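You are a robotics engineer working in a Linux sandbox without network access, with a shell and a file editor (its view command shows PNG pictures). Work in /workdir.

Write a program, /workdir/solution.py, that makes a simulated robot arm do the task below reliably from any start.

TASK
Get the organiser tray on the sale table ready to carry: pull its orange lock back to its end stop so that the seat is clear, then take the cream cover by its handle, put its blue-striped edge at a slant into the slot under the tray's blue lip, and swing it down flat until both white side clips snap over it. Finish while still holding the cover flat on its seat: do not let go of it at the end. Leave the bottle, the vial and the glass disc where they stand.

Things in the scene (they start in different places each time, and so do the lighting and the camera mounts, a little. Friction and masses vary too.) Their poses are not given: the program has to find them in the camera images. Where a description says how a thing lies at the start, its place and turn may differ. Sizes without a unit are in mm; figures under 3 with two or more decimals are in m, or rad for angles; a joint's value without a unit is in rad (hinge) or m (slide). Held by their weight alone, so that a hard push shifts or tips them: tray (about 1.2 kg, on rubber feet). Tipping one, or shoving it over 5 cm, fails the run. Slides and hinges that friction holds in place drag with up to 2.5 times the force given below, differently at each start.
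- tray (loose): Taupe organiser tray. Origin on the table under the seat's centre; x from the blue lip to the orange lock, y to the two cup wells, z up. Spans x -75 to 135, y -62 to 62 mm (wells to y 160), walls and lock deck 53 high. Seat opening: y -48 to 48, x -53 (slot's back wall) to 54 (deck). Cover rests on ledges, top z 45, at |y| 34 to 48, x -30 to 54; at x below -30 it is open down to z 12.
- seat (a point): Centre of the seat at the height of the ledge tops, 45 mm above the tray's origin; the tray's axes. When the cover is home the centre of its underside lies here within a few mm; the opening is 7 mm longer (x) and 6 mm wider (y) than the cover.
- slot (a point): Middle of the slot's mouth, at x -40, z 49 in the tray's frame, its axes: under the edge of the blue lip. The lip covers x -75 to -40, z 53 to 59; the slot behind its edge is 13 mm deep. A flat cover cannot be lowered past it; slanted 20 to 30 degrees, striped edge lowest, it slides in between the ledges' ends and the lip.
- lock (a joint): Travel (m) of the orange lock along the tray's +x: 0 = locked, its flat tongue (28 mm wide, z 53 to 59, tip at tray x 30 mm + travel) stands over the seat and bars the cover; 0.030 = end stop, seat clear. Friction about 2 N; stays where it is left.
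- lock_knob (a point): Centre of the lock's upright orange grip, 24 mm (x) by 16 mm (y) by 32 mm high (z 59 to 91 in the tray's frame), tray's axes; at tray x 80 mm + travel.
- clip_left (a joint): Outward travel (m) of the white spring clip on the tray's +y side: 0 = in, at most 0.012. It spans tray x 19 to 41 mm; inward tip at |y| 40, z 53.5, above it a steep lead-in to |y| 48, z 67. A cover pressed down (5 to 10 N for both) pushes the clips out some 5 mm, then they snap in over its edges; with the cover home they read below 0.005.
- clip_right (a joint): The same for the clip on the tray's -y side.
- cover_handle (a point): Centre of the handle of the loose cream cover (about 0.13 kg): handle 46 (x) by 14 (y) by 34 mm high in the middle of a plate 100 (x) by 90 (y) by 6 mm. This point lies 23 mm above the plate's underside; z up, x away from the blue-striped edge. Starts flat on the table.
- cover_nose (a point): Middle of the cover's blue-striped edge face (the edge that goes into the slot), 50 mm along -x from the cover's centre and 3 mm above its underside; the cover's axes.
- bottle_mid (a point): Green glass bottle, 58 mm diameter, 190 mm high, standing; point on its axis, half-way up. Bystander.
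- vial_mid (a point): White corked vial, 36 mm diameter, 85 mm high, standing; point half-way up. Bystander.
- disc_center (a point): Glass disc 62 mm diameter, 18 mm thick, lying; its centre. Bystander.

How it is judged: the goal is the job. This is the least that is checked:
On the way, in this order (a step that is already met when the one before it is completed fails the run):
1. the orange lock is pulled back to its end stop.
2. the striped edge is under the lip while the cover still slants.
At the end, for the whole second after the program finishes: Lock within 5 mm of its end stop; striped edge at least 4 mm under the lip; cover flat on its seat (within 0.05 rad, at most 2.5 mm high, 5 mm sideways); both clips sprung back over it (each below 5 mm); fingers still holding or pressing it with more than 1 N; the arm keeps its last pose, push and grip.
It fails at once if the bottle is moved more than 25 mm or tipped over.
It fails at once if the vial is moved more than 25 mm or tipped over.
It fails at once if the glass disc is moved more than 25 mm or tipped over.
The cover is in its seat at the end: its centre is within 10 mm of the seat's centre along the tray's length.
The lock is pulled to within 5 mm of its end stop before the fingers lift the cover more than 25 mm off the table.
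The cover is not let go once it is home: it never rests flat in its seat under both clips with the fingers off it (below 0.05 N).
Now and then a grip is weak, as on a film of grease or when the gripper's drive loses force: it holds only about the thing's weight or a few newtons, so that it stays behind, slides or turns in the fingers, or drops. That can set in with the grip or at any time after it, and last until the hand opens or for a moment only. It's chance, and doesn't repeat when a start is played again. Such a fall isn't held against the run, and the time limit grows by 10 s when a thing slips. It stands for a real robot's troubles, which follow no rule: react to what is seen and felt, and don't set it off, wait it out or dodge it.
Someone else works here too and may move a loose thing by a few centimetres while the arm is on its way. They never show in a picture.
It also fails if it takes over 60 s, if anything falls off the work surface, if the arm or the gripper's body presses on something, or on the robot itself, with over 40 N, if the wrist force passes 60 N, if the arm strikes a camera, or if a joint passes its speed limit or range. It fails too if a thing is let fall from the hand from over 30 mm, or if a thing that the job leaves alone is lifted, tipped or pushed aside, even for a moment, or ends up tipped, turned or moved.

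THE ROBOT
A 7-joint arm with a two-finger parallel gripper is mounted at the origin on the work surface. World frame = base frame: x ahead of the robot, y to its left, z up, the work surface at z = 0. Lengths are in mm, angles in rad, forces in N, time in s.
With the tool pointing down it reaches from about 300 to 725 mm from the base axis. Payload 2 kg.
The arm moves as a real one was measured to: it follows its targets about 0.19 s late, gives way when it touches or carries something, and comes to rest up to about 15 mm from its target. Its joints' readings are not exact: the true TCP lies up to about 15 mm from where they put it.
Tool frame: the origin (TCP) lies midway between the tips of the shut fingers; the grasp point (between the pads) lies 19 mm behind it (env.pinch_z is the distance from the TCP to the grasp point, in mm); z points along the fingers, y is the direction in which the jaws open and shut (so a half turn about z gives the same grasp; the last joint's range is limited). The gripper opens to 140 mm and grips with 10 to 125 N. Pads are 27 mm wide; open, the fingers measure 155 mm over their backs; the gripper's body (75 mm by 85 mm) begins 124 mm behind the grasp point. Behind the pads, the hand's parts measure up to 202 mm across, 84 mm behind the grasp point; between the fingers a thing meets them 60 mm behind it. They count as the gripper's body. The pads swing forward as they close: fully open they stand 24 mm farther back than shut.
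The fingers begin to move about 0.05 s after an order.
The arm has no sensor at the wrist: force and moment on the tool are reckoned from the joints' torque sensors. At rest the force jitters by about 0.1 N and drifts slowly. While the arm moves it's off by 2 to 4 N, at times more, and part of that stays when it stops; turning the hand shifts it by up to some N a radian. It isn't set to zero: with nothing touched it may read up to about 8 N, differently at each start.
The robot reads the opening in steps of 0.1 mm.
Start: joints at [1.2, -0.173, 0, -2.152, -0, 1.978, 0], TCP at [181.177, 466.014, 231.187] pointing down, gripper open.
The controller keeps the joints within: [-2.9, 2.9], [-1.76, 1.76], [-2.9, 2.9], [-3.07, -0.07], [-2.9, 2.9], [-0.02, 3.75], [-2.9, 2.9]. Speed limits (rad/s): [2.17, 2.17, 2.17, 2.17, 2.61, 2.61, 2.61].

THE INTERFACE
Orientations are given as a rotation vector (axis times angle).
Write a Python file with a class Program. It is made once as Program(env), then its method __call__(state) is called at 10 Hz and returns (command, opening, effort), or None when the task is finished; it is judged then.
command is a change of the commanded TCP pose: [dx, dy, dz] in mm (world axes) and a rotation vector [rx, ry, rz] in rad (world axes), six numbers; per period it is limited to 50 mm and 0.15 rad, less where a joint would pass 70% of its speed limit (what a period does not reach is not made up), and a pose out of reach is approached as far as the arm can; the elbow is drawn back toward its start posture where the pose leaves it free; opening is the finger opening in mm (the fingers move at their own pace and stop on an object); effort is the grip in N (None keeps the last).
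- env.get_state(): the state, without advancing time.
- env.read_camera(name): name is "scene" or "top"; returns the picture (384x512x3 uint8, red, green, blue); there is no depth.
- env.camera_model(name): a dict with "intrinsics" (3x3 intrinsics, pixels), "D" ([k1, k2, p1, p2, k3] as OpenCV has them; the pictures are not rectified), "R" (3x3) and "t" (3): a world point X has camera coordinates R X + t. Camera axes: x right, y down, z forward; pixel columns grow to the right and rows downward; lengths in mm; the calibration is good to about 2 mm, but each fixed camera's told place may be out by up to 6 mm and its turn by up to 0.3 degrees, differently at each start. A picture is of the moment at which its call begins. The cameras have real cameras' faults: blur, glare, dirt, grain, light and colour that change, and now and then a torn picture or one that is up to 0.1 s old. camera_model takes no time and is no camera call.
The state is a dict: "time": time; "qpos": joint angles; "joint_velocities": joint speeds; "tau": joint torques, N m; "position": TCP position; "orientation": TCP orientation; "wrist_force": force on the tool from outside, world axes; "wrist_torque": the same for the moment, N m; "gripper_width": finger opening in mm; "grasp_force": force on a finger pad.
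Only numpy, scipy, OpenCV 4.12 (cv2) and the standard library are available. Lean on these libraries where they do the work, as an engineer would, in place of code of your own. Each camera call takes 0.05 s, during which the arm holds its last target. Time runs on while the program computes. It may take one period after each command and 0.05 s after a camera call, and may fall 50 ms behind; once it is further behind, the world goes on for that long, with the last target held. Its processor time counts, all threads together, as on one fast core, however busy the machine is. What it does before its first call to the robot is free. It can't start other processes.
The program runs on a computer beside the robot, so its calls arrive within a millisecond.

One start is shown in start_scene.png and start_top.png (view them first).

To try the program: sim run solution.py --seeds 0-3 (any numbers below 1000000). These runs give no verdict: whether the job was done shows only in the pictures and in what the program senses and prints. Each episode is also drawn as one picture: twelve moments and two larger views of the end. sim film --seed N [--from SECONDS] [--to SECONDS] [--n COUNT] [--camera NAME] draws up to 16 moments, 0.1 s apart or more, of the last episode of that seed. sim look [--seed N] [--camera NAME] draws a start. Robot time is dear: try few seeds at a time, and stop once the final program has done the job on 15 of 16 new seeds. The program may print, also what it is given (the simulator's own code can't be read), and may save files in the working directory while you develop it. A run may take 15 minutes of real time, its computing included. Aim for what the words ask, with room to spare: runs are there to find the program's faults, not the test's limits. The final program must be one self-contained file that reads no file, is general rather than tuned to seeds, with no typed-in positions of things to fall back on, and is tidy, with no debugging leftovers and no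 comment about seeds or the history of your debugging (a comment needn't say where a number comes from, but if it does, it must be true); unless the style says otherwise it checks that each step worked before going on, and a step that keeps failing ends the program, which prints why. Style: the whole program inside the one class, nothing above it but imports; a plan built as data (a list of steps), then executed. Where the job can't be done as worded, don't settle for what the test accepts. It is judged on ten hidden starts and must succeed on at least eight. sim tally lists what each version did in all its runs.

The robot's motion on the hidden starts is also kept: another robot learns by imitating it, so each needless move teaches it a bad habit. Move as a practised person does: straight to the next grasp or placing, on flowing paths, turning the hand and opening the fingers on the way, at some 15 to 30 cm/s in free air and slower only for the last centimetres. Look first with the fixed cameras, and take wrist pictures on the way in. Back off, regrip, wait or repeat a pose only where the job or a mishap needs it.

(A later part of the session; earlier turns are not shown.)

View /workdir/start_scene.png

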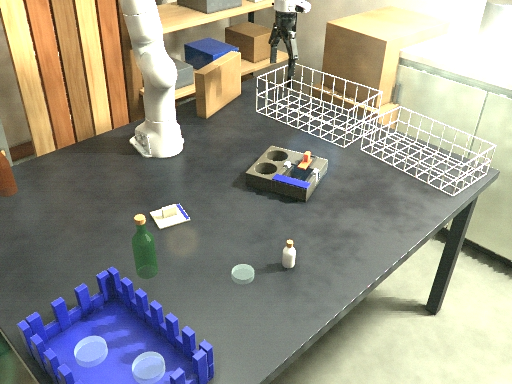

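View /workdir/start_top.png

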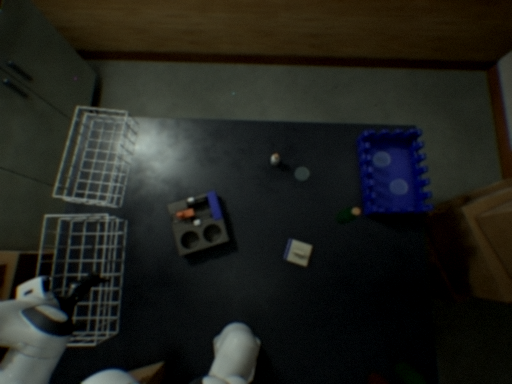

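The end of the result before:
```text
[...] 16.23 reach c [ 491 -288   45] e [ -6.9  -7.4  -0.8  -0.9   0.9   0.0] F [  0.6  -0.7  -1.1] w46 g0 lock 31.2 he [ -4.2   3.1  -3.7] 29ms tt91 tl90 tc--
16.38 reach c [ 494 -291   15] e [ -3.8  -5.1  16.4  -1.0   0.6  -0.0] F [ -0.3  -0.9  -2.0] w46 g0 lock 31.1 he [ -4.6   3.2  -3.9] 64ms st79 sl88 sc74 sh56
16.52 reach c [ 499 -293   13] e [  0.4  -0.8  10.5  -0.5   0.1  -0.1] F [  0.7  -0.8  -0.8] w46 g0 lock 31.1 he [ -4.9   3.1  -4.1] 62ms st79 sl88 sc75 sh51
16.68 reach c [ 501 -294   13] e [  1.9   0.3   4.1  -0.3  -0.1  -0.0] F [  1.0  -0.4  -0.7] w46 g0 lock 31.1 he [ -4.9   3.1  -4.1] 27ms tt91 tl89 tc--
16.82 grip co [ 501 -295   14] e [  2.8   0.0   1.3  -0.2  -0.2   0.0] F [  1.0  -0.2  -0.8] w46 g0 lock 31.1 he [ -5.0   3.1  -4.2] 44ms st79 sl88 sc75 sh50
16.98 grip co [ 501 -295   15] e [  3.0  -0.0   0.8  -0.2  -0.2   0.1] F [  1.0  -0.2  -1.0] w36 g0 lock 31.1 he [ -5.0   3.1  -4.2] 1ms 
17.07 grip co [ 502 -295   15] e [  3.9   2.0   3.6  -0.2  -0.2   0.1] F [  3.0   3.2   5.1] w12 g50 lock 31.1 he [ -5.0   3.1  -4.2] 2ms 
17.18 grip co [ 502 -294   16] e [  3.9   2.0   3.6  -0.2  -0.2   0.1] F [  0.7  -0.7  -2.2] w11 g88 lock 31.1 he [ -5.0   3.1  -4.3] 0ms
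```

View /workdir/pics/z.png

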